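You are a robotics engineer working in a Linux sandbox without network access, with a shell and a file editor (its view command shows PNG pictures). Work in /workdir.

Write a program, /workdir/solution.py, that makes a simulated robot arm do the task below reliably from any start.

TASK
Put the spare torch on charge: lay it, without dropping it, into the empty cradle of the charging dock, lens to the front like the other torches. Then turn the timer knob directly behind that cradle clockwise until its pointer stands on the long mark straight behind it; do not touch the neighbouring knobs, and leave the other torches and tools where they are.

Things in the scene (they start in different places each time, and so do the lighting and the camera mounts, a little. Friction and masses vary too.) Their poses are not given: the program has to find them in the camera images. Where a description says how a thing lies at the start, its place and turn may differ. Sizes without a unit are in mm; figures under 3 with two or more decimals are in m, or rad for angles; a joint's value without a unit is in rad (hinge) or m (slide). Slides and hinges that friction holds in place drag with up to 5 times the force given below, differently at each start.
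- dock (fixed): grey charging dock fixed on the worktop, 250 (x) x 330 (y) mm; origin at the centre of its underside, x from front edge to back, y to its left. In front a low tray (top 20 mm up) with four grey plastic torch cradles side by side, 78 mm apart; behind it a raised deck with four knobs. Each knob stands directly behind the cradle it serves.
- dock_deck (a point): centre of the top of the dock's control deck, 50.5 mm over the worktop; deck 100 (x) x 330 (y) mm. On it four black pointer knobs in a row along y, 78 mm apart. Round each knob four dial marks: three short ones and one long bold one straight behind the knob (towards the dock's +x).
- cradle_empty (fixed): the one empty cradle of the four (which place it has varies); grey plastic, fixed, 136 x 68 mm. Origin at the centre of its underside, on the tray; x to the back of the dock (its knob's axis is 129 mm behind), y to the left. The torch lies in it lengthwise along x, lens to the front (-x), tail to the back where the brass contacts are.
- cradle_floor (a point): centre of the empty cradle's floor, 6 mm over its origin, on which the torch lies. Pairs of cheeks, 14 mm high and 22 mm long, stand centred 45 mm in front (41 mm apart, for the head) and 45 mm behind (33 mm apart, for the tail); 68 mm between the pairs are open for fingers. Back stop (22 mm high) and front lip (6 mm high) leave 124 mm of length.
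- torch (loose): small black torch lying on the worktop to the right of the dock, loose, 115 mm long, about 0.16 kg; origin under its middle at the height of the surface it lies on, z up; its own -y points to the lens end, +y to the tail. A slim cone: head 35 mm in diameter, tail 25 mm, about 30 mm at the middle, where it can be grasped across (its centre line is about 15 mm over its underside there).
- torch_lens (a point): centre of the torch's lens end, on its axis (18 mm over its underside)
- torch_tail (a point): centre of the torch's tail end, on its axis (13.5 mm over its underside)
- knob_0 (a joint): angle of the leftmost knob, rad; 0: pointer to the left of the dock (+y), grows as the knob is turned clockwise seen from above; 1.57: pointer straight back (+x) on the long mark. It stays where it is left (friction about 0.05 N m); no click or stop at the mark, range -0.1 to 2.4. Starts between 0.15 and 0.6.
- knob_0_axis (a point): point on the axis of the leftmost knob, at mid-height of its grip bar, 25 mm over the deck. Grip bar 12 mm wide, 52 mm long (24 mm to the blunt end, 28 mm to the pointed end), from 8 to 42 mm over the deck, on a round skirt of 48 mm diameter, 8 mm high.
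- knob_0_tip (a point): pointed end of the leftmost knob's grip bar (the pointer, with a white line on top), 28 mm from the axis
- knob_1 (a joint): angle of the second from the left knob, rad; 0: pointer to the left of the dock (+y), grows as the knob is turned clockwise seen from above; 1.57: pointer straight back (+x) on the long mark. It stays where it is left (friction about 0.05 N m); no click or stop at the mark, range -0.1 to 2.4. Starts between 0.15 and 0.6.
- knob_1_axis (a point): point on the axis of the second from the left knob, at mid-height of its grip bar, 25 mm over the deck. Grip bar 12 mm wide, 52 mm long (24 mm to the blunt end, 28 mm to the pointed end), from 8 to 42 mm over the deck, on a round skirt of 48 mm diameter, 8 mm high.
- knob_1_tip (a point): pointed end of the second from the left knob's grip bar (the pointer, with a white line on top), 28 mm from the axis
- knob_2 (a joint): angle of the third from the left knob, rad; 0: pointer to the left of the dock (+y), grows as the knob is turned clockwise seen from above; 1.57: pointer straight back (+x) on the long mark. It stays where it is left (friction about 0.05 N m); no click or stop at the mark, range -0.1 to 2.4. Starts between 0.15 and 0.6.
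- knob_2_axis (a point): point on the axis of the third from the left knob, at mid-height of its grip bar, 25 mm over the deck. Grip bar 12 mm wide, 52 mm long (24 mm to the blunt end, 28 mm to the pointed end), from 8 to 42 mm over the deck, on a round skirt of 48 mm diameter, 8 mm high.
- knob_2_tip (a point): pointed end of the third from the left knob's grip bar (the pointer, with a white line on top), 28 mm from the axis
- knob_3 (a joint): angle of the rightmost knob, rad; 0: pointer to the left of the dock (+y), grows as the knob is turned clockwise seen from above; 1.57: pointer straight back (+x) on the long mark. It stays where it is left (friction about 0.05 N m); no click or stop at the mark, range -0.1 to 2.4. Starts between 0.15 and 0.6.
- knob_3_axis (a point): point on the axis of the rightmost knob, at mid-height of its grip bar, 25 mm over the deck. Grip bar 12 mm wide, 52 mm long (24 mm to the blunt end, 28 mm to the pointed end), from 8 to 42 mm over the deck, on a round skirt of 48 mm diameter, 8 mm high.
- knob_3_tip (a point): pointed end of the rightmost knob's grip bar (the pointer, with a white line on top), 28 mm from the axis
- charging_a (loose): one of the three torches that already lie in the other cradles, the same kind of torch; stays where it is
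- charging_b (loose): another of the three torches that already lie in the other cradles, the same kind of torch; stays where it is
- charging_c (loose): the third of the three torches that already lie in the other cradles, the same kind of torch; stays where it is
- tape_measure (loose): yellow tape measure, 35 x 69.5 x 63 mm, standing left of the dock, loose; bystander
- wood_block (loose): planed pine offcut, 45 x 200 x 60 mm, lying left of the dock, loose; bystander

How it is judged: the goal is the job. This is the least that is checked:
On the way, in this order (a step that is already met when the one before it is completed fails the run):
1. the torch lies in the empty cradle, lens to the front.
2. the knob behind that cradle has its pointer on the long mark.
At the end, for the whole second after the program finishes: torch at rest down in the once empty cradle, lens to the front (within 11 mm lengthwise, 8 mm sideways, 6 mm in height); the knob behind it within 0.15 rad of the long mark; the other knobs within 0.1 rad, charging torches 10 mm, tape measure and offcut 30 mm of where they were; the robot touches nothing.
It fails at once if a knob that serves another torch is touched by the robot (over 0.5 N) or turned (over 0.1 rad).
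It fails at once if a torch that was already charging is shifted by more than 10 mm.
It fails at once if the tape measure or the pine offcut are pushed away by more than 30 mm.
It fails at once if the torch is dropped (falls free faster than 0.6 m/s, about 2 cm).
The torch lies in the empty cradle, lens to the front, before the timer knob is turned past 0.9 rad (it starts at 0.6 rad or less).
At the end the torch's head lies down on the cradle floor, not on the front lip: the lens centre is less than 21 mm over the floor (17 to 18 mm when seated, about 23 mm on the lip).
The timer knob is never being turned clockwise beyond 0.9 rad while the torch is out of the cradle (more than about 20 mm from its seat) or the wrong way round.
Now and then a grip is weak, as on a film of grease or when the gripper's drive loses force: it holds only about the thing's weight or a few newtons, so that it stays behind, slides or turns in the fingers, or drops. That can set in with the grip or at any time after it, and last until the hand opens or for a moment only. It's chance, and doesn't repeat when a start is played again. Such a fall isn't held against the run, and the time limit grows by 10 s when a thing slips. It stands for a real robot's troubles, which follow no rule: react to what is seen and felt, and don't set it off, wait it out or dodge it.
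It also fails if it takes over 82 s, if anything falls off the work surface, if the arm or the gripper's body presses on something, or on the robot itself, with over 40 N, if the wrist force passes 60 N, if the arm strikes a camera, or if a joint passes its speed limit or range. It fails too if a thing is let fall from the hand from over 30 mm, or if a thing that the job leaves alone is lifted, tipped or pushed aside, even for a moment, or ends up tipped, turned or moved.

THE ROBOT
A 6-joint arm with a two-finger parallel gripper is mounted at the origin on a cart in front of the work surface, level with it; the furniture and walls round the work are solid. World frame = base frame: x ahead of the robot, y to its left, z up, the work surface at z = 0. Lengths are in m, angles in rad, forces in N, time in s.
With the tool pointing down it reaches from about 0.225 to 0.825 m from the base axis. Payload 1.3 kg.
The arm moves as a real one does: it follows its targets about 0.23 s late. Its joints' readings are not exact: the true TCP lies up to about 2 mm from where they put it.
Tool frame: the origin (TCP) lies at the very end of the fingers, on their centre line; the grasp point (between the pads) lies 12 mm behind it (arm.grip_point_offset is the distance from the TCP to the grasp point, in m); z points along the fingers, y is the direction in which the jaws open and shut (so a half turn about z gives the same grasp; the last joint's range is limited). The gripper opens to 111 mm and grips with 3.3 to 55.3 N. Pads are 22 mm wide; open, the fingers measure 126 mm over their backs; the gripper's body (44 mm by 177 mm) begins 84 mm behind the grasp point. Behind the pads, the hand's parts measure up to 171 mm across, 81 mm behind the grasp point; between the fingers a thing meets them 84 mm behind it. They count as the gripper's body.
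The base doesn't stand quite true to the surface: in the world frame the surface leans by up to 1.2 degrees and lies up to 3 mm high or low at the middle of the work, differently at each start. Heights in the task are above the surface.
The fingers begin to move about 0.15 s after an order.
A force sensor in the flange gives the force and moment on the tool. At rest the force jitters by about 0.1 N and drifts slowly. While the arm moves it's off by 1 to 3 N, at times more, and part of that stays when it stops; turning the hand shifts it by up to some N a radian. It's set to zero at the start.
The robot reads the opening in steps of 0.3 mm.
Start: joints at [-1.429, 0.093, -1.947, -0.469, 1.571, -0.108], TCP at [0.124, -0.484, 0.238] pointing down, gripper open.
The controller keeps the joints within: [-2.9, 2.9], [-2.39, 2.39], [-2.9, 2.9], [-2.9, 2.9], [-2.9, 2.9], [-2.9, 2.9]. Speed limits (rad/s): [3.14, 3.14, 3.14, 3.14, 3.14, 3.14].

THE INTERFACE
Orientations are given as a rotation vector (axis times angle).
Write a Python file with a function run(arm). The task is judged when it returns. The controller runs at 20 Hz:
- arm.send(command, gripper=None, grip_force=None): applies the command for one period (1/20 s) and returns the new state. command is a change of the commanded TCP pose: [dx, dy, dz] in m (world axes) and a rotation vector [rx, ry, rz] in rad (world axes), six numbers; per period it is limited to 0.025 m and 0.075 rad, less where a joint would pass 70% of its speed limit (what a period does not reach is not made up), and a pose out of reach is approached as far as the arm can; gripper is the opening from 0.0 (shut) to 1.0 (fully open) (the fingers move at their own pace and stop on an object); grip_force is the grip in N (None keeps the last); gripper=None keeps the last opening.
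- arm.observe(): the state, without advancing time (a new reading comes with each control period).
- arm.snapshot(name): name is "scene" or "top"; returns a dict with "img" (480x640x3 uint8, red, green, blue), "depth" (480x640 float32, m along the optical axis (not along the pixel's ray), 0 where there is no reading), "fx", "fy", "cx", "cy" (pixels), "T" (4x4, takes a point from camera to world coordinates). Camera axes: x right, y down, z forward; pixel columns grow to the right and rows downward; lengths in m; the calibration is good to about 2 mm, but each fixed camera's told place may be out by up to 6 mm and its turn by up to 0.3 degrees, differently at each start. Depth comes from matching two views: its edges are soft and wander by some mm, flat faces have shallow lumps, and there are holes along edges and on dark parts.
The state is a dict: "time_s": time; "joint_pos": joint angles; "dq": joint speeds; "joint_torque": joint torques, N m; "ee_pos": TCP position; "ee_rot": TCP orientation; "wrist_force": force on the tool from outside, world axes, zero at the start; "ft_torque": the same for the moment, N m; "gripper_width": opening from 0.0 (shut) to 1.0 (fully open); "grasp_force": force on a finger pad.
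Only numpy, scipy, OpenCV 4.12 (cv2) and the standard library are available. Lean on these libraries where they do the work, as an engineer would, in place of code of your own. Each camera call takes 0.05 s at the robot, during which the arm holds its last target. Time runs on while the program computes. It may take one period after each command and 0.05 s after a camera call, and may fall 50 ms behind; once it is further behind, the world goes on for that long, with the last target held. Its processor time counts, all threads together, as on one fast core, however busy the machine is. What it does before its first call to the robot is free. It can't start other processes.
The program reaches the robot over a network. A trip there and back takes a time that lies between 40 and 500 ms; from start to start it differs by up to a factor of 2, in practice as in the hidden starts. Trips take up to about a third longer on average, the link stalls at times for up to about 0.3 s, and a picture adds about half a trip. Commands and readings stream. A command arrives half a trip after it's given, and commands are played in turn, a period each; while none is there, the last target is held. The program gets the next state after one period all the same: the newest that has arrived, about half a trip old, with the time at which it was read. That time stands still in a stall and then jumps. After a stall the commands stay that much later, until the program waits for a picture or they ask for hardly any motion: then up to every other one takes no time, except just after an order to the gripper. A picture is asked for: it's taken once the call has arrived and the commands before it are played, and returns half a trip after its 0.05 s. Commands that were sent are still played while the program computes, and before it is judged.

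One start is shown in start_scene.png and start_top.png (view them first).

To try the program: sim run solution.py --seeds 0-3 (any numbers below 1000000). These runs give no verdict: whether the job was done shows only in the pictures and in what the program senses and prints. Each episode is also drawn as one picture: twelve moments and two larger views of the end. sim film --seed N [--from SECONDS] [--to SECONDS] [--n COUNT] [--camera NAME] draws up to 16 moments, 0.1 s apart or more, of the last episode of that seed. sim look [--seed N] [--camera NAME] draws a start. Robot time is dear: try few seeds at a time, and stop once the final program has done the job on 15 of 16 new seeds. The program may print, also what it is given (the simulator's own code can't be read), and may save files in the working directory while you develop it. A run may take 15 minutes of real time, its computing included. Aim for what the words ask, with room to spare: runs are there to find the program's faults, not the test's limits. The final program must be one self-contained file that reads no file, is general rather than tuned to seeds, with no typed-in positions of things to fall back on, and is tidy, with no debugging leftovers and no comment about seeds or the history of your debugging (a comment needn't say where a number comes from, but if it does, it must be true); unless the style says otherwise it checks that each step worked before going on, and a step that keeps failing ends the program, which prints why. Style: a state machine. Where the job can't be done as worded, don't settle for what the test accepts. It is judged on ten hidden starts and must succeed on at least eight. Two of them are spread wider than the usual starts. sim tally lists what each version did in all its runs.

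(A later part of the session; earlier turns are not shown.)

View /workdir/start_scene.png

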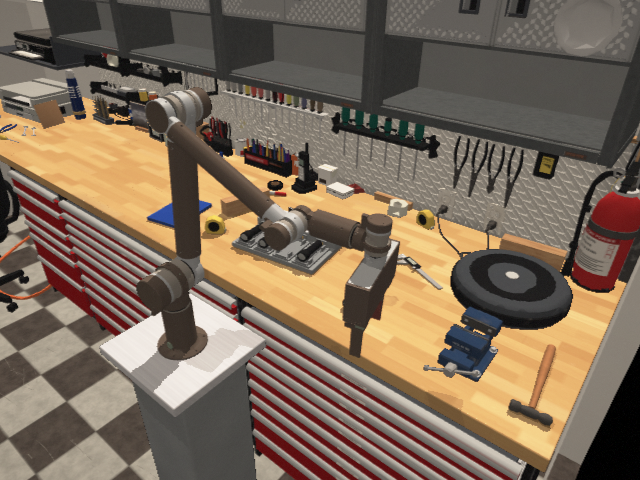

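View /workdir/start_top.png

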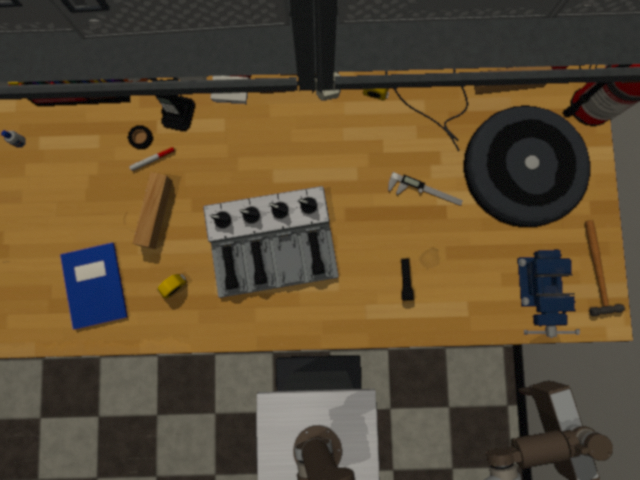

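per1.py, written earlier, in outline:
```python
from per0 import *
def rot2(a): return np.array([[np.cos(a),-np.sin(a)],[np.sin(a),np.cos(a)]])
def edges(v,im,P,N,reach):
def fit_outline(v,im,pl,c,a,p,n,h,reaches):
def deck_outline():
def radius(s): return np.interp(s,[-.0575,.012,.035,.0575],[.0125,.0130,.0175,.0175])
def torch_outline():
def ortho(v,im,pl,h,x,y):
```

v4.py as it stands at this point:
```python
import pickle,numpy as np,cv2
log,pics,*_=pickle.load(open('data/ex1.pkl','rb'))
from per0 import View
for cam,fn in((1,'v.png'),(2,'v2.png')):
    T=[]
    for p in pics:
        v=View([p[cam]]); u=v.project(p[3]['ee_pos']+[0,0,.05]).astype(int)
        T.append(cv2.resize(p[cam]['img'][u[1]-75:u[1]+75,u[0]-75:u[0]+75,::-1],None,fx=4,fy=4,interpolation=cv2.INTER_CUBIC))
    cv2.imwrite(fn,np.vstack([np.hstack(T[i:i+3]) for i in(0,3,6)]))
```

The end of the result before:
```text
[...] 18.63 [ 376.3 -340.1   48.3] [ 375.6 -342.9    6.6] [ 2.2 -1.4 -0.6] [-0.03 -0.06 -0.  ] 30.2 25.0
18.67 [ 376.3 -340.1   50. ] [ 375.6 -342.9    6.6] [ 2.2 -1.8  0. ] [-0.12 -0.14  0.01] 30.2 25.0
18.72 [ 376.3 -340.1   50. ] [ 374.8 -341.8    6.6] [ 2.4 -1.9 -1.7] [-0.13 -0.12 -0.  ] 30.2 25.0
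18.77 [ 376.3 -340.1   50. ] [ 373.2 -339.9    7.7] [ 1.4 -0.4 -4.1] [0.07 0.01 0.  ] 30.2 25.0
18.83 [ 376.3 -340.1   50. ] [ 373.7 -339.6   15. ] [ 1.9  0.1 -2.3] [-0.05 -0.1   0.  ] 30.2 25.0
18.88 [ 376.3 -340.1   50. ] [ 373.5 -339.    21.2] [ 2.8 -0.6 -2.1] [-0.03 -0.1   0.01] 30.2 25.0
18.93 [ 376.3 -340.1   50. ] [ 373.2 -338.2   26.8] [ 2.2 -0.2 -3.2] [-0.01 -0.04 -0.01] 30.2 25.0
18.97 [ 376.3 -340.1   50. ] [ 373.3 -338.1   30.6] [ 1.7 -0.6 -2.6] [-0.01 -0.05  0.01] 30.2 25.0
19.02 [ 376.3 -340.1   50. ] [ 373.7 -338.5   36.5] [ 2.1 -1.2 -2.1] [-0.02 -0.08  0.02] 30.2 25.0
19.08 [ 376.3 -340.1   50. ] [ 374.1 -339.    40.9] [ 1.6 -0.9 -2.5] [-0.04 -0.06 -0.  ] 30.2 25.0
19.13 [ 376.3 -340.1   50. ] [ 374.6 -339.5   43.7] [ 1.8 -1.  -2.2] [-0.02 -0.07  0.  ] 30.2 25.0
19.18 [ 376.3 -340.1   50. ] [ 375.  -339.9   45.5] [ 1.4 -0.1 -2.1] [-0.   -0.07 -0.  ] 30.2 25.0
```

```bash
cd /workdir; cat > a2.py <<'E'
from per1 import *
import pickle
for i in range(10):
    d=pickle.load(open('data/p%02d.pkl'%i,'rb')); v=View(d['top']); pl=fit_plane(v)
    if i<2:
        s=View(d['scene']); P=s.P[np.isfinite(s.depth)]; P=P[(abs(P[:,1]-.1)<.3)&(P[:,0]>.72)]
        print([(round(z,2),round(float(np.percentile(P[abs(P[:,2]-z)<.012][:,0],1)),2)) for z in np.arange(.15,.55,.03).tolist()])
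    e,c,a=find_deck(v,pl); c,a,g,res=fit_outline(v,-v.img[...,2],pl,c,a,*deck_outline(),.0505,(.008,.005))
    H=v.P[...,2]-v.P[...,:2]@pl[:2]-pl[2]; out=[]
    for k in range(4):
        kc=c+rot2(a)@[.001,.117-.078*k]
        th=np.arange(-.2,2.5,.01); dr=a+np.pi/2-th; U=np.stack([np.cos(dr),np.sin(dr)],1); N=U[:,::-1]*[-1,1]
        def band(im,r,l): return v.sample(im,lift(pl,kc+U[:,None]*r[:,None]+N[:,None]*l,.0925)).mean(1)
        r=np.arange(.008,.0221,.001); G=v.img.mean(2)
        s1=band(G,r,0)-np.maximum(band(G,r,.005),band(G,r,-.005))
        s2=band(G,r,0)-(band(G,r,.005)+band(G,r,-.005))/2
        m=(H>.078)&(np.linalg.norm(v.P[...,:2]-kc,axis=2)<.036); q=v.P[m][:,:2]; w,V=np.linalg.eigh(np.cov(q.T)); t=(a+np.pi/2-np.arctan2(V[1,1],V[0,1])+.4)%np.pi-.4
        out.append('%.2f %.2f (%.0f) %.2f [%s] |'%(th[s1.argmax()],th[s2.argmax()],s1.max(),t,((q.mean(0)-kc)*1e3).round(0)))
    print(i,*out)
E
python3 a2.py
```

```text
[(0.15, 0.92), (0.18, 0.92), (0.21, 1.05), (0.24, 1.04), (0.27, 1.01), (0.3, 1.01), (0.33, 1.02), (0.36, 0.99), (0.39, 0.91), (0.42, 0.83), (0.45, 0.79), (0.48, 0.8), (0.51, 0.8), (0.54, 0.8)]
0 0.91 0.27 (9) 0.27 [[-2. -1.]] | 0.43 0.48 (5) 0.43 [[ 1. -1.]] | 0.21 0.20 (9) 0.24 [[0. 2.]] | 0.56 0.54 (17) 0.56 [[ 1. -1.]] |
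[(0.15, 0.93), (0.18, 1.06), (0.21, 1.06), (0.24, 1.04), (0.27, 1.02), (0.3, 1.03), (0.33, 1.03), (0.36, 0.98), (0.39, 0.9), (0.42, 0.82), (0.45, 0.81), (0.48, 0.81), (0.51, 0.81), (0.54, 0.81)]
1 0.47 0.46 (4) 0.40 [[ 1. -1.]] | 0.59 0.57 (8) 0.43 [[-2. -2.]] | 0.30 0.27 (6) 0.22 [[-1.  1.]] | 0.63 0.59 (16) 0.44 [[-0. -0.]] |
2 0.52 0.54 (10) 0.52 [[-2. -1.]] | 0.21 0.20 (7) 0.32 [[-2. -1.]] | 0.57 0.54 (17) 0.53 [[-0. -1.]] | 0.36 0.31 (17) 0.28 [[-1.  0.]] |
3 0.85 0.30 (6) 0.30 [[1. 2.]] | 0.64 0.64 (12) 0.63 [[ 1. -1.]] | 0.62 0.61 (19) 0.45 [[ 1. -1.]] | 0.42 0.37 (14) 0.35 [[ 1. -1.]] |
4 0.40 0.42 (2) 0.28 [[ 1. -1.]] | 0.32 0.29 (7) 0.35 [[1. 0.]] | 0.23 0.18 (14) 0.26 [[-2.  0.]] | 0.65 0.59 (12) 0.66 [[1. 2.]] |
5 0.39 0.42 (10) 0.42 [[ 0. -3.]] | 0.24 0.26 (6) 0.24 [[-0. -3.]] | 0.20 0.19 (12) 0.10 [[-2. -2.]] | 0.21 0.18 (12) 0.24 [[ 0. -1.]] |
6 0.90 0.26 (6) 0.21 [[-1. -2.]] | 0.91 0.34 (4) 0.44 [[-1. -0.]] | 0.56 0.57 (3) 0.45 [[ 1. -0.]] | 0.42 0.40 (4) 0.40 [[ 1. -1.]] |
7 0.83 0.20 (2) 0.16 [[-1. -0.]] | 0.42 0.41 (5) 0.39 [[-0. -1.]] | 0.46 0.41 (9) 0.35 [[-1. -0.]] | 0.59 0.56 (5) 0.58 [[-0. -4.]] |
8 1.23 0.53 (-2) 0.53 [[-1. -4.]] | 0.83 0.33 (2) 0.20 [[1. 0.]] | 0.42 0.39 (1) 0.33 [[-1. -1.]] | 0.35 0.31 (9) 0.34 [[-1. -1.]] |
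9 0.94 0.36 (-2) 0.24 [[ 1. -1.]] | 0.33 0.31 (-1) 0.26 [[2. 0.]] | 0.51 0.49 (3) 0.39 [[-1.  0.]] | 0.51 0.48 (11) 0.35 [[ 3. -0.]] |
```

```bash
cd /workdir; cat > solution.py <<'E'
"""Put the spare torch into the empty cradle of the dock, then set that cradle's timer knob.

Everything is located with the top camera. The camera's told pose is further out than the
cradle allows, so the bright top face of the hand serves as a marker: where the camera sees
it, against where the robot says it is, gives the offset between the two.
Positions are "as seen" by the camera unless they go through Job.to_robot.
"""
from collections import namedtuple

import cv2
import numpy as np
from scipy import ndimage as ndi
from scipy.spatial.transform import Rotation

# Dock. Its frame here: origin at the deck's centre, x to the back, y to the left.
DECK_HEIGHT = 0.0505
DECK_HALF = np.array([0.050, 0.165])
DOCK_LOW, DOCK_HIGH = np.array([-0.200, -0.165]), np.array([0.050, 0.165])
SLOT_Y = 0.078 * np.array([1.5, 0.5, -0.5, -1.5])
KNOB_X = 0.001
CRADLE_X = KNOB_X - 0.129
FLOOR_HEIGHT = 0.026
BAR_TOP = DECK_HEIGHT + 0.042
MARK_ANGLE = np.pi / 2
KNOB_TOLERANCE = 0.07

# Torch. Its heading points from the lens to the tail, so a seated torch has the dock's yaw.
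TORCH_HALF = 0.0575
TORCH_AXIS = 0.016
GRASP_SHIFT = 0.005         # the grasp lies this far towards the heavier head
TIP_CLEARANCE = 0.005       # fingertips over the torch's underside
TORCH_WIDTHS = (0.024, 0.037)

# Hand.
MAX_OPENING = 0.111
FINGER_HALF = np.array([0.011, 0.004])
HAND_TOP = 0.1865           # height of the hand's top face over the TCP
HAND_HALF = np.array([0.0210, 0.0834])
WRIST_RANGE = 2.8
TORCH_GRIP, EASY_GRIP, KNOB_GRIP = 25.0, 7.0, 40.0

# Heights of the torch's underside over the worktop while it is carried.
CARRY_HEIGHT, ENTRY_HEIGHT, OVER_DOCK_HEIGHT = 0.024, 0.054, 0.075
SWING_ROOM = 0.078          # the torch can be turned this far from the dock
# Heights of the empty hand's TCP.
TRAVEL_HEIGHT = 0.115
KNOB_GRASP_HEIGHT = DECK_HEIGHT + 0.017

PERIOD = 0.05
FAST, CARRY, SLOW = 0.35, 0.20, 0.06    # m/s
TURN_RATE = 1.2                         # rad/s
MAX_TRIES = 5

Torch = namedtuple("Torch", "xy heading rest")    # rest: height of its underside


class Failure(Exception):
    """The job cannot go on."""


def unit(angle):
    return np.stack([np.cos(angle), np.sin(angle)], -1)


def rot2(angle):
    return np.array([unit(angle), unit(angle + np.pi / 2)]).T


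def wrap(angle):
    return (angle + np.pi) % (2 * np.pi) - np.pi


def grid(x, y):
    return np.stack(np.meshgrid(x, y, indexing="ij"), -1)


# ---------------------------------------------------------------- seeing

class View:
    """The mean of some pictures from the top camera."""

    def __init__(self, shots):
        first = shots[0]
        self.focal = np.array([first["fx"], first["fy"]])
        self.centre = np.array([first["cx"], first["cy"]])
        self.axes, self.origin = first["T"][:3, :3], first["T"][:3, 3]
        img = np.mean([s["img"] for s in shots], 0, dtype=np.float32)
        self.red, self.green, self.blue = cv2.split(img)
        depths = np.array([s["depth"] for s in shots])
        count = (depths > 0).sum(0)
        depth = np.where(count > 0, depths.sum(0) / np.maximum(count, 1), np.nan)
        rows, cols = np.indices(depth.shape)
        rays = np.dstack([(cols - self.centre[0]) / self.focal[0],
                          (rows - self.centre[1]) / self.focal[1], np.ones(depth.shape)])
        self.points = self.origin + rays @ self.axes.T * depth[..., None]
        self.z = self.points[..., 2]

    def sample(self, image, points, order=1):
        """Values of an image where the given points appear in it."""
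        q = (points - self.origin) @ self.axes
        uv = q[..., :2] / q[..., 2:] * self.focal + self.centre
        return ndi.map_coordinates(image, [uv[..., 1], uv[..., 0]], order=order, mode="nearest")

    def near(self, xy, heading, radius):
        """Depth points round xy, as (along the heading, across it, z)."""
        p = self.points[(abs(self.points[..., :2] - xy) < radius).all(-1)]
        return np.c_[(p[:, :2] - xy) @ rot2(heading), p[:, 2]]

    def edges(self, image, points, normals, reach):
        """Distance along each normal to the steepest rise of the image, and that slope."""
        t = np.arange(-reach, reach + 1e-9, 0.0004)
        steps = t[:, None] * np.c_[normals, np.zeros(len(normals))][:, None]
        slope = ndi.gaussian_filter1d(self.sample(image, points[:, None] + steps), 3, order=1, mode="nearest")
        peak = slope.max(1)
        weight = np.clip(slope - 0.6 * peak[:, None], 0, None) * (abs(t - t[slope.argmax(1), None]) < 0.004)
        return (weight * t).sum(1) / (weight.sum(1) + 1e-9), peak


class Plane:
    def __init__(self, coefficients):
        self.slope, self.level = coefficients[:2], coefficients[2]

    def z(self, xy):
        return xy @ self.slope + self.level

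    def at(self, xy, height=0.0):
        return np.concatenate([xy, np.asarray(self.z(xy) + height)[..., None]], -1)


def find_worktop(view):
    p = view.points[::3, ::3].reshape(-1, 3)
    p = p[(p[:, 0] > 0.3) & (p[:, 0] < 0.85) & (abs(p[:, 1]) < 0.5) & (abs(p[:, 2]) < 0.03)]
    design, keep = np.c_[p[:, :2], np.ones(len(p))], np.ones(len(p), bool)
    for limit in (0.012, 0.008, 0.005, 0.005):
        coefficients = np.linalg.lstsq(design[keep], p[keep, 2], rcond=None)[0]
        keep = abs(design @ coefficients - p[:, 2]) < limit
    return Plane(coefficients)


def box_outline(half, xs, ys):
    """Points and outward normals on a rectangle's sides, at the given places along them."""
    rows = [(s * half[0], y, s, 0) for s in (-1, 1) for y in ys]
    rows += [(x, s * half[1], 0, s) for s in (-1, 1) for x in xs]
    return np.array(rows)


def torch_radius(along):
    return np.interp(along, [-0.035, -0.012, TORCH_HALF], [0.0175, 0.0128, 0.0125])


def torch_outline():
    rows = [(x, s * torch_radius(x), 0, s) for s in (-1, 1) for x in np.arange(-0.051, 0.052, 0.003)]
    rows += [(s * TORCH_HALF, y * torch_radius(s * TORCH_HALF), s, 0)
             for s in (-1, 1) for y in np.linspace(-0.6, 0.6, 9)]
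    return np.array(rows)


def fit_outline(view, image, plane, height, outline, xy, yaw, reaches, shift_only=False):
    """Fit a level outline to a shape that is dark in the image; returns xy, yaw, mean misfit."""
    for reach in reaches:
        p, n = outline[:, :2] @ rot2(yaw).T, outline[:, 2:] @ rot2(yaw).T
        offset, slope = view.edges(image, plane.at(xy + p, height), n, reach)
        # Unknowns: shift, turn, and an even growth of the shape from blur.
        design = np.c_[n, p[:, 0] * n[:, 1] - p[:, 1] * n[:, 0], np.ones(len(p))]
        if shift_only:
            design[:, 2:] = 0
        weight = clear = 1.0 * (slope > 0.25 * np.median(slope))
        for _ in range(8):
            step = np.linalg.lstsq(design * weight[:, None], offset * weight, rcond=None)[0]
            misfit = offset - design @ step
            weight = clear / np.hypot(1, misfit / 0.001)
        xy, yaw = xy + step[:2], yaw + step[2]
    return xy, yaw, abs(misfit).mean()


class Dock:
    """The dock's pose, its empty slot, and what the camera shows of things on and round it."""

    def __init__(self, view, table):
        self.table = table
        self.xy, self.yaw = self._find_deck(view)
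        self.slot = self._find_empty_slot(view)
        self.cradle = self.world([CRADLE_X, SLOT_Y[self.slot]])
        self.knob = self.world([KNOB_X, SLOT_Y[self.slot]])
        self.cell = 0.003
        self.cells = grid(np.arange(0.24, 0.83, self.cell), np.arange(-0.62, 0.5, self.cell))
        self.own_darkness = self._darkness(view) * (self.distance(self.cells) < 0.008)

    def world(self, local):
        return self.xy + np.asarray(local) @ rot2(self.yaw).T

    def local(self, xy):
        return (xy - self.xy) @ rot2(self.yaw)

    def distance(self, xy):
        p = self.local(xy)
        return np.linalg.norm(p - np.clip(p, DOCK_LOW, DOCK_HIGH), axis=-1)

    def _find_deck(self, view):
        xy = view.points[..., :2]
        height = view.z - self.table.z(xy)
        mask = (height > 0.043) & (height < 0.1) & (xy[..., 0] > 0.3) & (xy[..., 0] < 0.9) & (abs(xy[..., 1]) < 0.55)
        mask = ndi.binary_fill_holes(ndi.binary_closing(mask, np.ones((3, 3)))).astype(np.uint8)
        mask = cv2.morphologyEx(mask, cv2.MORPH_OPEN, cv2.getStructuringElement(cv2.MORPH_ELLIPSE, (21, 21)))
        count, labels = cv2.connectedComponents(mask)
        marks = np.arange(-0.15, 0.151, 0.004)
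        outline = box_outline(DECK_HALF, np.arange(-0.036, 0.037, 0.003),
                              marks[abs(marks[:, None] - SLOT_Y).min(1) > 0.01])
        for label in range(1, count):
            centre, size, angle = cv2.minAreaRect(xy[(labels == label) & (height > 0.03)].astype(np.float32))
            if abs(np.sort(size) - 2 * DECK_HALF).max() > 0.03:
                continue
            yaw = wrap(2 * np.radians(angle + 90 * (size[0] > size[1]))) / 2
            centre, yaw, misfit = fit_outline(view, -view.blue, self.table, DECK_HEIGHT, outline,
                                              np.array(centre), yaw, (0.010, 0.005))
            if misfit < 0.001:
                return centre, yaw
        raise Failure("the dock is not to be seen")

    def _find_empty_slot(self, view):
        strip = grid(CRADLE_X + np.linspace(-0.04, 0.04, 17), np.linspace(-0.005, 0.005, 3))
        shade = np.array([np.median(view.sample(view.green, self.table.at(
            self.world(strip + [0, y]), FLOOR_HEIGHT + TORCH_AXIS))) for y in SLOT_Y])
        if np.sort(shade)[-2] > 0.75 * shade.max():
            raise Failure("there is not just one empty cradle")
        return int(shade.argmax())

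    def _darkness(self, view):
        """Map of the worktop: 0 as bright as the wood, 1 black."""
        points = self.table.at(self.cells, TORCH_AXIS)
        red = view.sample(view.red, points)
        height = np.nan_to_num(view.sample(view.z, points, order=0) - self.table.z(self.cells))
        dark = np.clip((0.7 - red / np.median(red)) / 0.45, 0, 1)
        return (dark * (height > -0.02) * (height < 0.1)).astype(np.float32)

    def find_spare_torch(self, view):
        """Search the worktop and the dock for a black bar that is not one of the dock's own."""
        dark = np.clip(self._darkness(view) - self.own_darkness, 0, 1).astype(np.float32)
        window = grid(*[np.arange(-25, 26) * self.cell] * 2)
        best = (0.45, None, None)
        for heading in np.arange(0, np.pi, np.pi / 24):
            d = abs(window @ rot2(heading))
            body = (d < [0.055, 0.012]).all(-1)
            ring = (d < [0.072, 0.029]).all(-1) & (d > [0.062, 0.020]).any(-1)
            score = cv2.filter2D(dark, -1, (body / body.sum() - ring / ring.sum()).astype(np.float32))
            if score.max() > best[0]:
                best = score.max(), self.cells[np.unravel_index(score.argmax(), score.shape)], heading
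        return None if best[1] is None else self._fit_torch(view, best[1], best[2])

    def _fit_torch(self, view, xy, heading):
        rest = 0.0
        if self.distance(xy) < TORCH_HALF:
            rest = self._underside(view, xy, heading)[0]
            rest = rest if rest > 0.005 else 0.0
            drop = view.origin[2] - self.table.z(xy) - TORCH_AXIS
            xy = xy + (view.origin[:2] - xy) * rest / drop
        fits = [fit_outline(view, view.red, self.table, rest + TORCH_AXIS, torch_outline(),
                            xy, heading + flip, (0.009, 0.006, 0.005)) for flip in (0, np.pi)]
        xy, heading, _ = min(fits, key=lambda fit: fit[2])
        return Torch(xy, wrap(heading), rest)

    def _underside(self, view, xy, heading):
        """Height under the middle of a torch, and its slope, from the depth along its back."""
        p = view.near(xy, heading, 0.06)
        p = p[(abs(p[:, 0]) < 0.05) & (abs(p[:, 1]) < 0.006)]
        if len(p) < 20:
            raise Failure("no depth readings on the torch")
        slope, level = np.polyfit(p[:, 0], p[:, 2] - self.table.z(xy), 1)
        return level - 0.027, slope

    def is_seated(self, view, torch):
        """Whether the torch lies down in the cradle, lens to the front, between lip and back stop."""
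        if torch is None:
            return False
        along, across = (torch.xy - self.cradle) @ rot2(self.yaw)
        turn = wrap(torch.heading - self.yaw)
        print(f"torch {along * 1e3:+.1f} mm along, {across * 1e3:+.1f} mm across, "
              f"{(torch.rest - FLOOR_HEIGHT) * 1e3:+.1f} mm over its seat, turned {turn:+.2f} rad")
        return (-0.004 < along < 0.007 and abs(across) < 0.006 and abs(turn) < 0.1
                and abs(torch.rest - FLOOR_HEIGHT) < 0.006)

    def knob_angle(self, view):
        """Angle of the empty slot's knob: where a white line runs along a raised bar."""
        angles = np.arange(-0.2, 2.5, 0.01)
        ahead = unit(self.yaw + np.pi / 2 - angles)[:, None]
        aside = unit(self.yaw + np.pi - angles)[:, None]

        def band(radii, side):
            return self.table.at(self.knob + ahead * radii[:, None] + aside * side, BAR_TOP)

        left, line, right = (view.sample(view.green, band(np.linspace(0.008, 0.022, 15), side)).mean(1)
                             for side in (0.005, 0.0, -0.005))
        bar = view.sample(view.z, band(np.linspace(-0.02, 0.02, 21), 0.0), order=0)
        bar = np.ma.masked_invalid(bar).mean(1).filled(np.inf)
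        raised = bar - self.table.z(self.knob) > BAR_TOP - 0.015
        if not raised.any():
            raise Failure("the knob's bar is not to be seen")
        return angles[np.where(raised, line - (left + right) / 2, -np.inf).argmax()]

    def finger_room(self, xy, heading, opening):
        """Least distance from the open fingers to the charging torches and to the deck."""
        pad = grid(*np.outer(FINGER_HALF, [-1, 0, 1])).reshape(-1, 2)
        side = [0, opening / 2 + FINGER_HALF[1]]
        p = self.local(xy + np.vstack([pad + side, pad - side]) @ rot2(heading).T)
        boxes = [([CRADLE_X, y], [TORCH_HALF, 0.0175]) for y in np.delete(SLOT_Y, self.slot)]
        boxes.append(([0, 0], DECK_HALF))
        return min(np.linalg.norm(np.maximum(abs(p - centre) - half, 0), axis=1).min() for centre, half in boxes)


def find_hand(view, tcp, yaw, guess):
    """Offset from the robot's TCP to where the camera sees it; None if the hand is not made out."""
    top = tcp + guess + [0, 0, HAND_TOP]
    p = view.near(top[:2], yaw, 0.09)
    on_face = (abs(p[:, 0]) < 0.012) & (abs(abs(p[:, 1]) - 0.055) < 0.017) & (abs(p[:, 2] - top[2]) < 0.02)
    if on_face.sum() < 40:
        return None
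    face = Plane(np.array([0, 0, np.median(p[on_face, 2])]))
    ys = np.arange(0.044, 0.077, 0.002)
    outline = box_outline(HAND_HALF, np.arange(-0.015, 0.0151, 0.001), np.r_[-ys, ys])
    xy = top[:2]
    for reach in (0.016, 0.008, 0.004):
        # Leave out the parts of the outline that the wrist hides.
        probes = [xy + (outline[:, :2] + d * outline[:, 2:]) @ rot2(yaw).T for d in (-0.01, 0.0, 0.006)]
        hidden = np.any([view.sample(view.z, face.at(q), order=0) > face.level + 0.015 for q in probes], 0)
        seen = outline[~hidden]
        if min(np.count_nonzero(seen[:, 2]), np.count_nonzero(seen[:, 3])) < 12:
            return None
        xy, _, misfit = fit_outline(view, -view.blue, face, 0.0, seen, xy, yaw, (reach,), shift_only=True)
    return face.at(xy, -HAND_TOP) - tcp if misfit < 0.0012 else None


def find_tail(view, tcp, yaw):
    """How far the held torch's tail sticks out from the TCP and how far it is off level; None if unseen."""
    level = Plane(np.array([0, 0, tcp[2] - TIP_CLEARANCE]))
    p = view.near(tcp[:2], yaw, 0.07)
    back = p[(abs(p[:, 0] - 0.047) < 0.008) & (abs(p[:, 1]) < 0.007), 2] - level.level
    lift = np.median(back) - 0.0245 if len(back) > 5 else 0.0
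    end = tcp[:2] + grid([TORCH_HALF + GRASP_SHIFT], np.linspace(-0.007, 0.007, 9))[0] @ rot2(yaw).T
    normals = np.tile(unit(yaw), (len(end), 1))
    offset = np.median(view.edges(view.red, level.at(end, TORCH_AXIS), normals, 0.016)[0])
    inside, outside = (view.sample(view.red, level.at(end + (offset + d) * normals, TORCH_AXIS)).mean()
                       for d in (-0.007, 0.007))
    if inside > 0.7 * outside or abs(offset) > 0.013:
        return None
    return TORCH_HALF + GRASP_SHIFT + offset, lift


# ---------------------------------------------------------------- moving

class Robot:
    """The arm with its tool pointing down. A pose is (x, y, z, yaw of the tool's x axis)."""

    def __init__(self, arm):
        self.arm = arm
        self.state = arm.observe()
        self.target = np.zeros(4)
        self.take_reading_as_target()
        self.home = self.target.copy()
        # The arm's plane passes the base axis at a fixed distance.
        self.side_offset = self.home[:2] @ unit(self.state["joint_pos"][0] + np.pi / 2)

    def reading(self):
        x_axis = Rotation.from_rotvec(self.state["ee_rot"]).apply([1, 0, 0])
        yaw = self.target[3] + wrap(np.arctan2(x_axis[1], x_axis[0]) - self.target[3])
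        return np.r_[self.state["ee_pos"], yaw]

    def opening(self):
        return self.state["gripper_width"] * MAX_OPENING

    def take_reading_as_target(self):
        self.target = self.reading()
        self.rotation = Rotation.from_rotvec(self.state["ee_rot"])

    def wrist_yaw(self, xy, heading):
        """The yaw for this heading that keeps the last joint within its range; None if there is none."""
        base = np.arctan2(xy[1], xy[0]) - np.arcsin(self.side_offset / np.linalg.norm(xy))
        turn = wrap(heading - base)
        return base + turn if abs(turn) < WRIST_RANGE else None

    def step(self, pose=None, **grip):
        pose = self.target if pose is None else pose
        rotation = Rotation.from_euler("xz", [np.pi, pose[3]])
        turn = (rotation * self.rotation.inv()).as_rotvec()
        self.state = self.arm.send(np.r_[pose[:3] - self.target[:3], turn], **grip)
        self.target, self.rotation = np.array(pose), rotation

    def move(self, *legs, stop=None, turn_rate=TURN_RATE):
        """Run smoothly through (pose, speed) legs; returns False if stop() cut that short."""
        poses = np.array([self.target] + [pose for pose, _ in legs])
        spans = [max(np.linalg.norm(d[:3]) / speed, abs(d[3]) / turn_rate, 1e-3)
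                 for d, (_, speed) in zip(np.diff(poses, axis=0), legs)]
        times = np.r_[0, np.cumsum(spans)]
        blend = np.hanning(11)[1:-1]
        t = np.arange(1 - len(blend), times[-1] / PERIOD + len(blend)) * PERIOD
        path = [np.convolve(np.interp(t, times, column), blend / blend.sum(), "valid") for column in poses.T]
        for pose in np.transpose(path)[1:]:
            self.step(pose)
            if stop and stop():
                return False
        return True

    def wait_until(self, done, limit):
        for _ in range(int(limit / PERIOD)):
            if done():
                return True
            self.step()
        return False

    def settle(self):
        """Wait until the arm stands at its target."""
        def there():
            error = abs(self.reading() - self.target)
            return error[:3].max() < 0.007 and error[3] < 0.03 and abs(self.state["dq"]).max() < 0.006
        self.step()
        self.wait_until(there, 2.5)

    def trim(self):
        """Take out what is left between target and reading; only for a hand that touches nothing."""
        self.settle()
        pose = self.target
        self.take_reading_as_target()
        if abs(pose - self.target)[:3].max() > 0.001:
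            self.move((pose, SLOW))
            self.settle()

    def lower_to_contact(self, floor, force, unloaded):
        """Go down until the upward force or the floor height is reached; returns whether it touched.

        The target never runs more than a few mm ahead of the reading, which bounds the force
        however late the readings are.
        """
        for _ in range(int(8 / PERIOD)):
            z = self.reading()[2]
            if self.state["wrist_force"][2] - unloaded > force:
                self.step(np.r_[self.target[:2], max(z - 0.0005, self.target[2]), self.target[3]])
                return True
            if z < floor + 0.001:
                break
            down = np.clip(self.target[2] - max(z - 0.0035, floor), 0, 0.0005)
            self.step(self.target - [0, 0, down, 0])
        return False

    def set_opening(self, opening):
        self.step(gripper=opening / MAX_OPENING)

    def open(self, opening):
        self.step(gripper=opening / MAX_OPENING, grip_force=TORCH_GRIP)
        if not self.wait_until(lambda: self.opening() > opening - 0.003, 3.0):
            raise Failure("the gripper does not open")

    def close(self, force):
        """Shut the fingers until they stand still; returns the opening."""
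        start, seen = self.opening(), {}

        def still():
            seen[self.state["time_s"]] = self.opening()
            recent = list(seen.values())[-4:]
            return len(recent) == 4 and np.ptp(recent) < 0.0004 and recent[-1] < start - 0.002
        self.step(gripper=0.0, grip_force=force)
        self.wait_until(still, 3.0)
        return self.opening()

    def look(self, count=1):
        view = View([self.arm.snapshot("top") for _ in range(count)])
        self.step()
        return view


# ---------------------------------------------------------------- the job

class Job:
    """State machine: each state is a method that returns the next state, or None at the end."""

    def __init__(self, arm):
        self.robot = Robot(arm)
        self.table = self.dock = self.torch = self.knob_angle = None
        self.offset = np.zeros(3)       # from the robot's coordinates to the camera's
        self.z_offsets = []
        self.held_width = self.tail_reach = self.reversed = None

    def run(self):
        state, visits = self.survey, {}
        while state:
            name = state.__name__
            visits[name] = visits.get(name, 0) + 1
            if visits[name] > MAX_TRIES:
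                raise Failure(f"step '{name}' was tried {MAX_TRIES} times without success")
            print(f"{self.robot.state['time_s']:5.1f} s  {name}")
            state = state()

    # -- helpers

    def to_robot(self, xy, height, yaw):
        return np.r_[self.table.at(xy, height) - self.offset, yaw]

    def torch_pose(self, xy, height, yaw):
        """Pose of the hand that holds the torch with its underside at this height."""
        return self.to_robot(xy, height + TIP_CLEARANCE, yaw)

    def here(self):
        return self.robot.target[:2] + self.offset[:2]

    def straight_to(self, height):
        return self.to_robot(self.here(), height, self.robot.target[3])

    def staging_point(self):
        """In front of the empty cradle, where the camera sees the whole dock and a held torch's tail."""
        x = np.clip(self.dock.local(self.camera_xy)[0], DOCK_LOW[0] - 0.11, DOCK_LOW[0] - SWING_ROOM)
        return self.dock.world([x, SLOT_Y[self.dock.slot]])

    def calibrate(self):
        """Measure the camera's offset at the hand's present place; returns the picture."""
        self.robot.trim()
        for _ in range(3):
            view, pose = self.robot.look(), self.robot.reading()
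            offset = find_hand(view, pose[:3], pose[3], self.offset)
            if offset is not None:
                self.z_offsets.append(offset[2])
                self.offset = np.r_[offset[:2], np.mean(self.z_offsets[-2:])]
                return view
        raise Failure("the camera does not make out the hand")

    def slipping(self):
        return (abs(self.robot.opening() - self.held_width) > 0.0012
                or self.robot.state["grasp_force"] < 0.5 * TORCH_GRIP)

    def holding(self):
        return TORCH_WIDTHS[0] < self.robot.opening() < TORCH_WIDTHS[1]

    def let_go(self):
        self.robot.open(max(0.046, self.robot.opening() + 0.012))

    def withdraw(self, pose):
        """Straight up out of the work, then over to the pose."""
        height = self.robot.target[2] + self.offset[2] - self.table.z(self.here())
        self.robot.move((self.straight_to(min(height + 0.03, TRAVEL_HEIGHT)), SLOW),
                        (self.straight_to(TRAVEL_HEIGHT + 0.01), CARRY), (pose, FAST))
        self.robot.settle()

    def look_at_dock(self):
        self.withdraw(self.to_robot(self.staging_point(), TRAVEL_HEIGHT, self.dock.yaw))
        return self.robot.look(2)

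    # -- states

    def survey(self):
        view = self.robot.look(2)
        try:
            self.table = find_worktop(view)
            self.dock = Dock(view, self.table)
        except Failure as problem:
            print(problem)
            return self.survey
        self.camera_xy = view.origin[:2]
        self.torch = self.dock.find_spare_torch(view)
        return self.pick if self.torch else self.search

    def search(self):
        """Take the arm out of the picture and find the torch, wherever it has ended up."""
        self.withdraw(np.r_[0.8 * self.robot.home[:2] + [0.06, 0], 0.16, self.robot.home[3] / 2])
        view = self.robot.look(2)
        self.torch = self.dock.find_spare_torch(view)
        if self.torch is None:
            return self.search
        return self.check_torch if self.dock.is_seated(view, self.torch) else self.pick

    def pick(self):
        robot, torch = self.robot, self.torch
        xy = torch.xy - GRASP_SHIFT * unit(torch.heading)
        opening = next((o for o in (0.060, 0.052, 0.044)
                        if self.dock.finger_room(xy, torch.heading, o) > 0.003), None)
        if opening is None:
            raise Failure("the torch lies where the fingers would touch the deck or another torch")
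        yaw = robot.wrist_yaw(xy, torch.heading)
        self.reversed = yaw is None
        if self.reversed:
            yaw = robot.wrist_yaw(xy, torch.heading + np.pi)
        robot.set_opening(opening)
        robot.move((self.to_robot(xy, TRAVEL_HEIGHT + 0.01, yaw), FAST),
                   (self.to_robot(xy, torch.rest + 0.055, yaw), CARRY))
        self.calibrate()

        unloaded = robot.state["wrist_force"][2]
        grasp = self.torch_pose(xy, torch.rest, yaw)
        robot.move((grasp + [0, 0, 0.04, 0], SLOW), (grasp + [0, 0, 0.015 if torch.rest else 0, 0], SLOW))
        robot.lower_to_contact(grasp[2], 5.0, unloaded)
        self.held_width = robot.close(TORCH_GRIP)
        if self.holding():
            return self.carry
        print("the fingers did not close on the torch")
        robot.open(opening)
        return self.search

    def carry(self):
        """Lift the torch and take it round the dock, over free worktop, to the staging point."""
        robot, dock = self.robot, self.dock
        start, yaw = dock.local(self.here()), robot.target[3]
        goal = dock.local(self.staging_point())
        side = DOCK_LOW[1] - SWING_ROOM
        clear = start
        if start[0] > DOCK_LOW[0] - SWING_ROOM and side < start[1] < -side:
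            clear = np.array([start[0], side] if start[1] < DOCK_LOW[1] else [goal[0], start[1]])
        lift = self.torch.rest + CARRY_HEIGHT
        if self.torch.rest:
            lift = max(lift, ENTRY_HEIGHT if abs(start[1] - goal[1]) < 0.01 else OVER_DOCK_HEIGHT)
        legs = [(self.torch_pose(dock.world(start), lift, yaw), SLOW),
                (self.torch_pose(dock.world(clear), lift, yaw), CARRY)]

        if self.reversed:
            # The wrist cannot reach the cradle from this grasp: turn the torch and take it anew.
            route, end_yaw = [clear, clear], yaw + np.pi / 2 * np.sign(wrap(dock.yaw - self.torch.heading))
        else:
            route, end_yaw = [clear, [min(goal[0], clear[0]), clear[1]], goal], dock.yaw
        lengths = np.cumsum(np.linalg.norm(np.diff(route, axis=0), axis=1) + 1e-6)
        legs += [(self.torch_pose(dock.world(p), CARRY_HEIGHT, yaw + share * (end_yaw - yaw)), CARRY)
                 for p, share in zip(route[1:], lengths / lengths[-1])]
        if not robot.move(*legs, stop=self.slipping):
            return self.recover
        return self.set_down if self.reversed else self.inspect

    def inspect(self):
        """Measure the camera's offset next to the cradle, and how the torch sits in the hand."""
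        view, pose = self.calibrate(), self.robot.reading()
        if self.slipping():
            return self.recover
        tail = find_tail(view, pose[:3] + self.offset, pose[3])
        if tail is None or abs(tail[1]) > 0.008:
            print("the torch does not sit true in the hand")
            return self.set_down
        self.tail_reach = tail[0]
        return self.place

    def place(self):
        robot, dock = self.robot, self.dock
        xy = dock.cradle + (TORCH_HALF + 0.0005 - self.tail_reach) * unit(dock.yaw)
        robot.move((self.straight_to(ENTRY_HEIGHT + TIP_CLEARANCE), 2 * SLOW),
                   (self.torch_pose(xy, ENTRY_HEIGHT, dock.yaw), CARRY), stop=lambda: not self.holding())
        robot.settle()
        if not self.holding():
            return self.recover

        unloaded = robot.state["wrist_force"][2]
        seat = self.torch_pose(xy, FLOOR_HEIGHT, dock.yaw)
        robot.move((seat + [0, 0, 0.007, 0], 0.035))
        touched = robot.lower_to_contact(seat[2] - 0.005, 4.0, unloaded)
        gap = robot.reading()[2] - seat[2]
        print(f"{'touched down' if touched else 'no touch'} at {gap * 1e3:+.1f} mm from the expected height")
        if gap > 0.010 and self.holding():
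            self.torch = Torch(dock.cradle, dock.yaw, FLOOR_HEIGHT)
            robot.move((self.torch_pose(xy, OVER_DOCK_HEIGHT, dock.yaw), SLOW),
                       (self.torch_pose(self.staging_point(), OVER_DOCK_HEIGHT, dock.yaw), CARRY))
            return self.set_down
        self.let_go()
        return self.check_torch

    def recover(self):
        print("the torch slips")
        self.robot.settle()
        if self.holding():
            return self.set_down
        self.let_go()
        return self.search

    def set_down(self):
        """Lay the torch down where it is, with a grip so light that it can level itself."""
        robot = self.robot
        robot.settle()
        unloaded = robot.state["wrist_force"][2]
        if self.dock.distance(self.here()) > TORCH_HALF:
            low = self.straight_to(TIP_CLEARANCE + 0.012)
            robot.move((np.r_[low[:2], min(low[2], robot.target[2]), low[3]], SLOW))
        robot.step(grip_force=EASY_GRIP)
        robot.lower_to_contact(self.straight_to(TIP_CLEARANCE - 0.002)[2], 8.0, unloaded)
        self.let_go()
        return self.search

    def check_torch(self):
        view = self.look_at_dock()
        self.torch = self.dock.find_spare_torch(view)
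        if not self.dock.is_seated(view, self.torch):
            return self.pick if self.torch and self.torch.rest else self.search
        self.knob_angle = self.dock.knob_angle(view)
        print(f"knob {self.dock.slot} at {self.knob_angle:.2f} rad")
        return None if abs(self.knob_angle - MARK_ANGLE) < KNOB_TOLERANCE else self.turn_knob

    def turn_knob(self):
        robot, dock = self.robot, self.dock
        yaw = dock.yaw + MARK_ANGLE - self.knob_angle
        robot.set_opening(0.036)
        robot.move((self.to_robot(dock.knob, TRAVEL_HEIGHT, yaw), FAST))
        robot.settle()
        unloaded = robot.state["wrist_force"]

        def blocked():
            return np.linalg.norm(robot.state["wrist_force"] - unloaded) > 8.0

        robot.move((self.to_robot(dock.knob, KNOB_GRASP_HEIGHT, yaw), SLOW), stop=blocked)
        robot.settle()
        if blocked():
            print("the fingers met something on the way down to the knob")
            return self.check_torch
        if 0.008 < robot.close(KNOB_GRIP) < 0.02:
            # The fixed knob pulls the hand onto its axis: follow it.
            robot.move((np.r_[robot.reading()[:2], robot.target[2], dock.yaw], SLOW), turn_rate=0.8,
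                       stop=lambda: np.linalg.norm(robot.state["wrist_force"] - unloaded) > 35.0)
            robot.settle()
        else:
            print("the fingers did not close on the knob's bar")
        robot.open(max(0.032, robot.opening() + 0.01))
        return self.check_torch


def run(arm):
    try:
        Job(arm).run()
        print("done: the torch is on charge and its timer is set")
    except Failure as problem:
        print("giving up:", problem)
E
cat > mkdev.py <<'E'
import sys
src=open('solution.py').read()
fault=sys.argv[1] if len(sys.argv)>1 else ''
open('dev.py','w').write(src+'\nFAULT=%r\n'%fault+open('harness.py').read())
E
cat > harness.py <<'E'
import pickle, os
_run=run
class Proxy:
    def __init__(s,arm): s.a=arm; s.log=[]; s.pics=[]; s.job=None; s.n=0; s.fired=False; s.left=0
    def observe(s): return s.a.observe()
    def snapshot(s,n):
        p=s.a.snapshot(n); s.pics.append((len(s.log),p)); return p
    def send(s,c,**k):
        import sys
        f=sys._getframe(); names=[]
        while f: names.append(f.f_code.co_name); f=f.f_back
        name=names[names.index('run')-1]
        if FAULT and not s.fired:
            w,n,kind=FAULT.split(',')
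            if name==w:
                s.n+=1
                if s.n==int(n):
                    s.fired=True; print('   [fault]',FAULT)
                    if kind=='drop': k=dict(gripper=.36); s.left=8
                    if kind=='weak': k=dict(grip_force=3.3)
        elif s.left:
            s.left-=1
            if not s.left: k=dict(gripper=0.)
        st=s.a.send(c,**k); s.log.append((name,s.job.robot.target.copy(),st)); return st
_fh,_ft=find_hand,find_tail
def find_hand(*a):
    r=_fh(*a); print('   [hand]',None if r is None else (r*1e3).round(1)); return r
def find_tail(*a):
    r=_ft(*a); print('   [tail]',None if r is None else (np.array(r)*1e3).round(1)); return r
def run(arm):
    p=Proxy(arm)
    try:
        p.job=Job(p); p.job.run(); print('DONE')
    except Failure as e: print('GIVE UP',e)
    finally:
        pk={}
        for n,t,st in p.log: pk[n]=max(pk.get(n,0),round(float(np.linalg.norm(st['wrist_force'])),1))
        n=len(os.listdir('runs')); print('   [run %d]'%n,pk)
        pickle.dump((p.log,p.pics),open('runs/%03d.pkl'%n,'wb'))
E
mkdir -p runs; cat > t1.py <<'E'
import pickle,time,numpy as np
from solution import *
for i in range(10):
    d=pickle.load(open('data/p%02d.pkl'%i,'rb')); t=time.time(); v=View(d['top'][:2]); T=find_worktop(v); D=Dock(v,T); to=D.find_spare_torch(v)
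    print(i,D.xy.round(4),round(D.yaw,3),D.slot,to,round(D.knob_angle(v),2),round(time.time()-t,2))
    print('     ',[np.round(np.array(D._underside(v,D.world([CRADLE_X,y]),D.yaw))*1e3,1) for k,y in enumerate(SLOT_Y) if k!=D.slot], np.round(D._underside(v,to.xy,to.heading),4))
log,pics,*_=pickle.load(open('data/ex1.pkl','rb'))
for n,t,s,st,p,y in pics:
    v=View([t]); R=Rotation.from_rotvec(st['ee_rot']).as_matrix(); e=st['ee_pos']-R[:,2]*.1865-[0,0,.1865]
    o=find_hand(v,e,y,np.zeros(3)); print(n,o*1e3,[np.round((find_hand(v,e,y,np.array(g)*1e-3)-o)*1e3,1) for g in([12,0,6],[-8,10,-6],[0,-10,0])], find_tail(v,st['ee_pos']+o,y))
E
python3 t1.py
```

```text
0 [0.6247 0.1161] -0.15 2 Torch(xy=array([ 0.37633636, -0.34012758]), heading=np.float64(-1.8442743958185162), rest=0.0) 0.2 0.3
      [array([ 26.5, -91.7]), array([  25.9, -121.8]), array([  25.8, -158.7])] [ 0.0003 -0.1098]
1 [0.6759 0.1097] 0.133 0 Torch(xy=array([ 0.5557247 , -0.31396609]), heading=np.float64(-2.6543066450528094), rest=0.0) 0.46 0.28
      [array([  27.4, -141.1]), array([  24.6, -125.6]), array([  25.4, -113.4])] [-0.0016 -0.1621]
2 [0.6603 0.0669] 0.025 2 Torch(xy=array([ 0.45567672, -0.30161614]), heading=np.float64(1.0225468779968772), rest=0.0) 0.54 0.25
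      [array([ 26.4, -81.2]), array([  24.1, -101.9]), array([ 25.4, -78.1])] [ 0.0004 -0.0843]
3 [0.6302 0.0729] -0.131 1 Torch(xy=array([ 0.45426912, -0.16616041]), heading=np.float64(-1.0268483821650527), rest=0.0) 0.64 0.25
      [array([ 25.5, -79.6]), array([  25.8, -117.8]), array([  26.6, -110.3])] [ 0.0008 -0.1108]
4 [6.28e-01 5.00e-04] -0.068 3 Torch(xy=array([ 0.39104645, -0.35854292]), heading=np.float64(-2.5964236332069), rest=0.0) 0.59 0.27
      [array([ 26.5, -74.9]), array([  26.6, -134.9]), array([  24.4, -119.1])] [ 0.0003 -0.1107]
5 [0.6369 0.1147] -0.124 1 Torch(xy=array([ 0.57561479, -0.32354975]), heading=np.float64(3.1133197529164534), rest=0.0) 0.26 0.25
      [array([  26.3, -132.2]), array([  26.5, -110.1]), array([ 25.5, -85.5])] [-0.0003 -0.1604]
6 [0.6509 0.119 ] -0.034 1 Torch(xy=array([ 0.37578604, -0.32774634]), heading=np.float64(-0.9273922437956976), rest=0.0) 0.34 0.27
      [array([  26.6, -131.4]), array([  26.5, -131.7]), array([  26.2, -109.1])] [ 0.0004 -0.1507]
7 [0.6767 0.0298] -0.08 0 Torch(xy=array([ 0.47256226, -0.35667225]), heading=np.float64(-2.9931194552787046), rest=0.0) 0.2 0.27
      [array([ 25.9, -94.9]), array([  23.6, -149.8]), array([ 25.2, -86.2])] [ 0.0006 -0.1308]
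8 [0.652  0.1402] 0.084 2 Torch(xy=array([ 0.47475463, -0.35878622]), heading=np.float64(1.0833704353250582), rest=0.0) 0.39 0.26
      [array([ 26.5, -99.3]), array([ 24.9, -80.8]), array([  26. , -123.5])] [-1.000e-04 -1.243e-01]
9 [0.683  0.0893] 0.08 3 Torch(xy=array([ 0.49042238, -0.24807738]), heading=np.float64(-0.9697104330415272), rest=0.0) 0.48 0.3
      [array([ 25.6, -93.8]), array([  26.1, -139. ]), array([  25.9, -148.1])] [ 0.0005 -0.1152]
closed [3.01921985 1.12677092 2.96663412] [array([-0. , -0.1, -0.4]), array([-0. , -0.2, -1. ]), array([0. , 0. , 0.1])] None
open0 [3.04109102 1.71960806 2.38505494] [array([-0. , -0.1, -0.3]), array([-0. , -0.1, -0.7]), array([-0.,  0., -0.])] None
around [2.4727082  1.94714411 3.17215508] [array([-0. ,  0.1,  0.2]), array([ 0. , -0. , -0.2]), array([ 0. , -0.1, -0.2])] (np.float64(0.05118372640612352), 0.0)
grasp [2.50408707 2.05409271 3.00612258] [array([-0. ,  0.1,  0.3]), array([ 0. , -0.1, -0.2]), array([ 0. , -0.2, -0.6])] (np.float64(0.05064236701021186), 0.0)
lift [2.04582981 2.74047977 0.68113395] [array([ 0., -0., -0.]), array([ 0. , -0.3, -0.9]), array([ 0. , -0.1, -0.4])] (np.float64(0.05473623064339252), 0.0)
lift0 [2.66238038 2.03824236 2.38220874] [array([-0. , -0.2, -0.6]), array([-0. , -0.3, -0.9]), array([-0. ,  0.1,  0.4])] (np.float64(0.057938600989839883), np.float64(-0.003315921187775718))
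front [3.76282506 0.95861598 2.50095631] [array([-0., -0., -0.]), array([-0. , -0.1, -0.5]), array([0., 0., 0.])] (np.float64(0.058035360516437456), np.float64(-0.003569583878445505))
over [3.80394249 0.13555403 3.0573146 ] [array([ 0. ,  0. , -0.1]), array([ 0.1,  0.1, -0.7]), array([-0. , -0. ,  0.2])] (np.float64(0.05915102893524932), np.float64(-0.0005693315977210803))
end [2.37461773 2.20214677 0.20668865] [array([-0. , -0.1, -0.3]), array([-0. , -0.2, -0.7]), array([-0. , -0. , -0.1])] None
```

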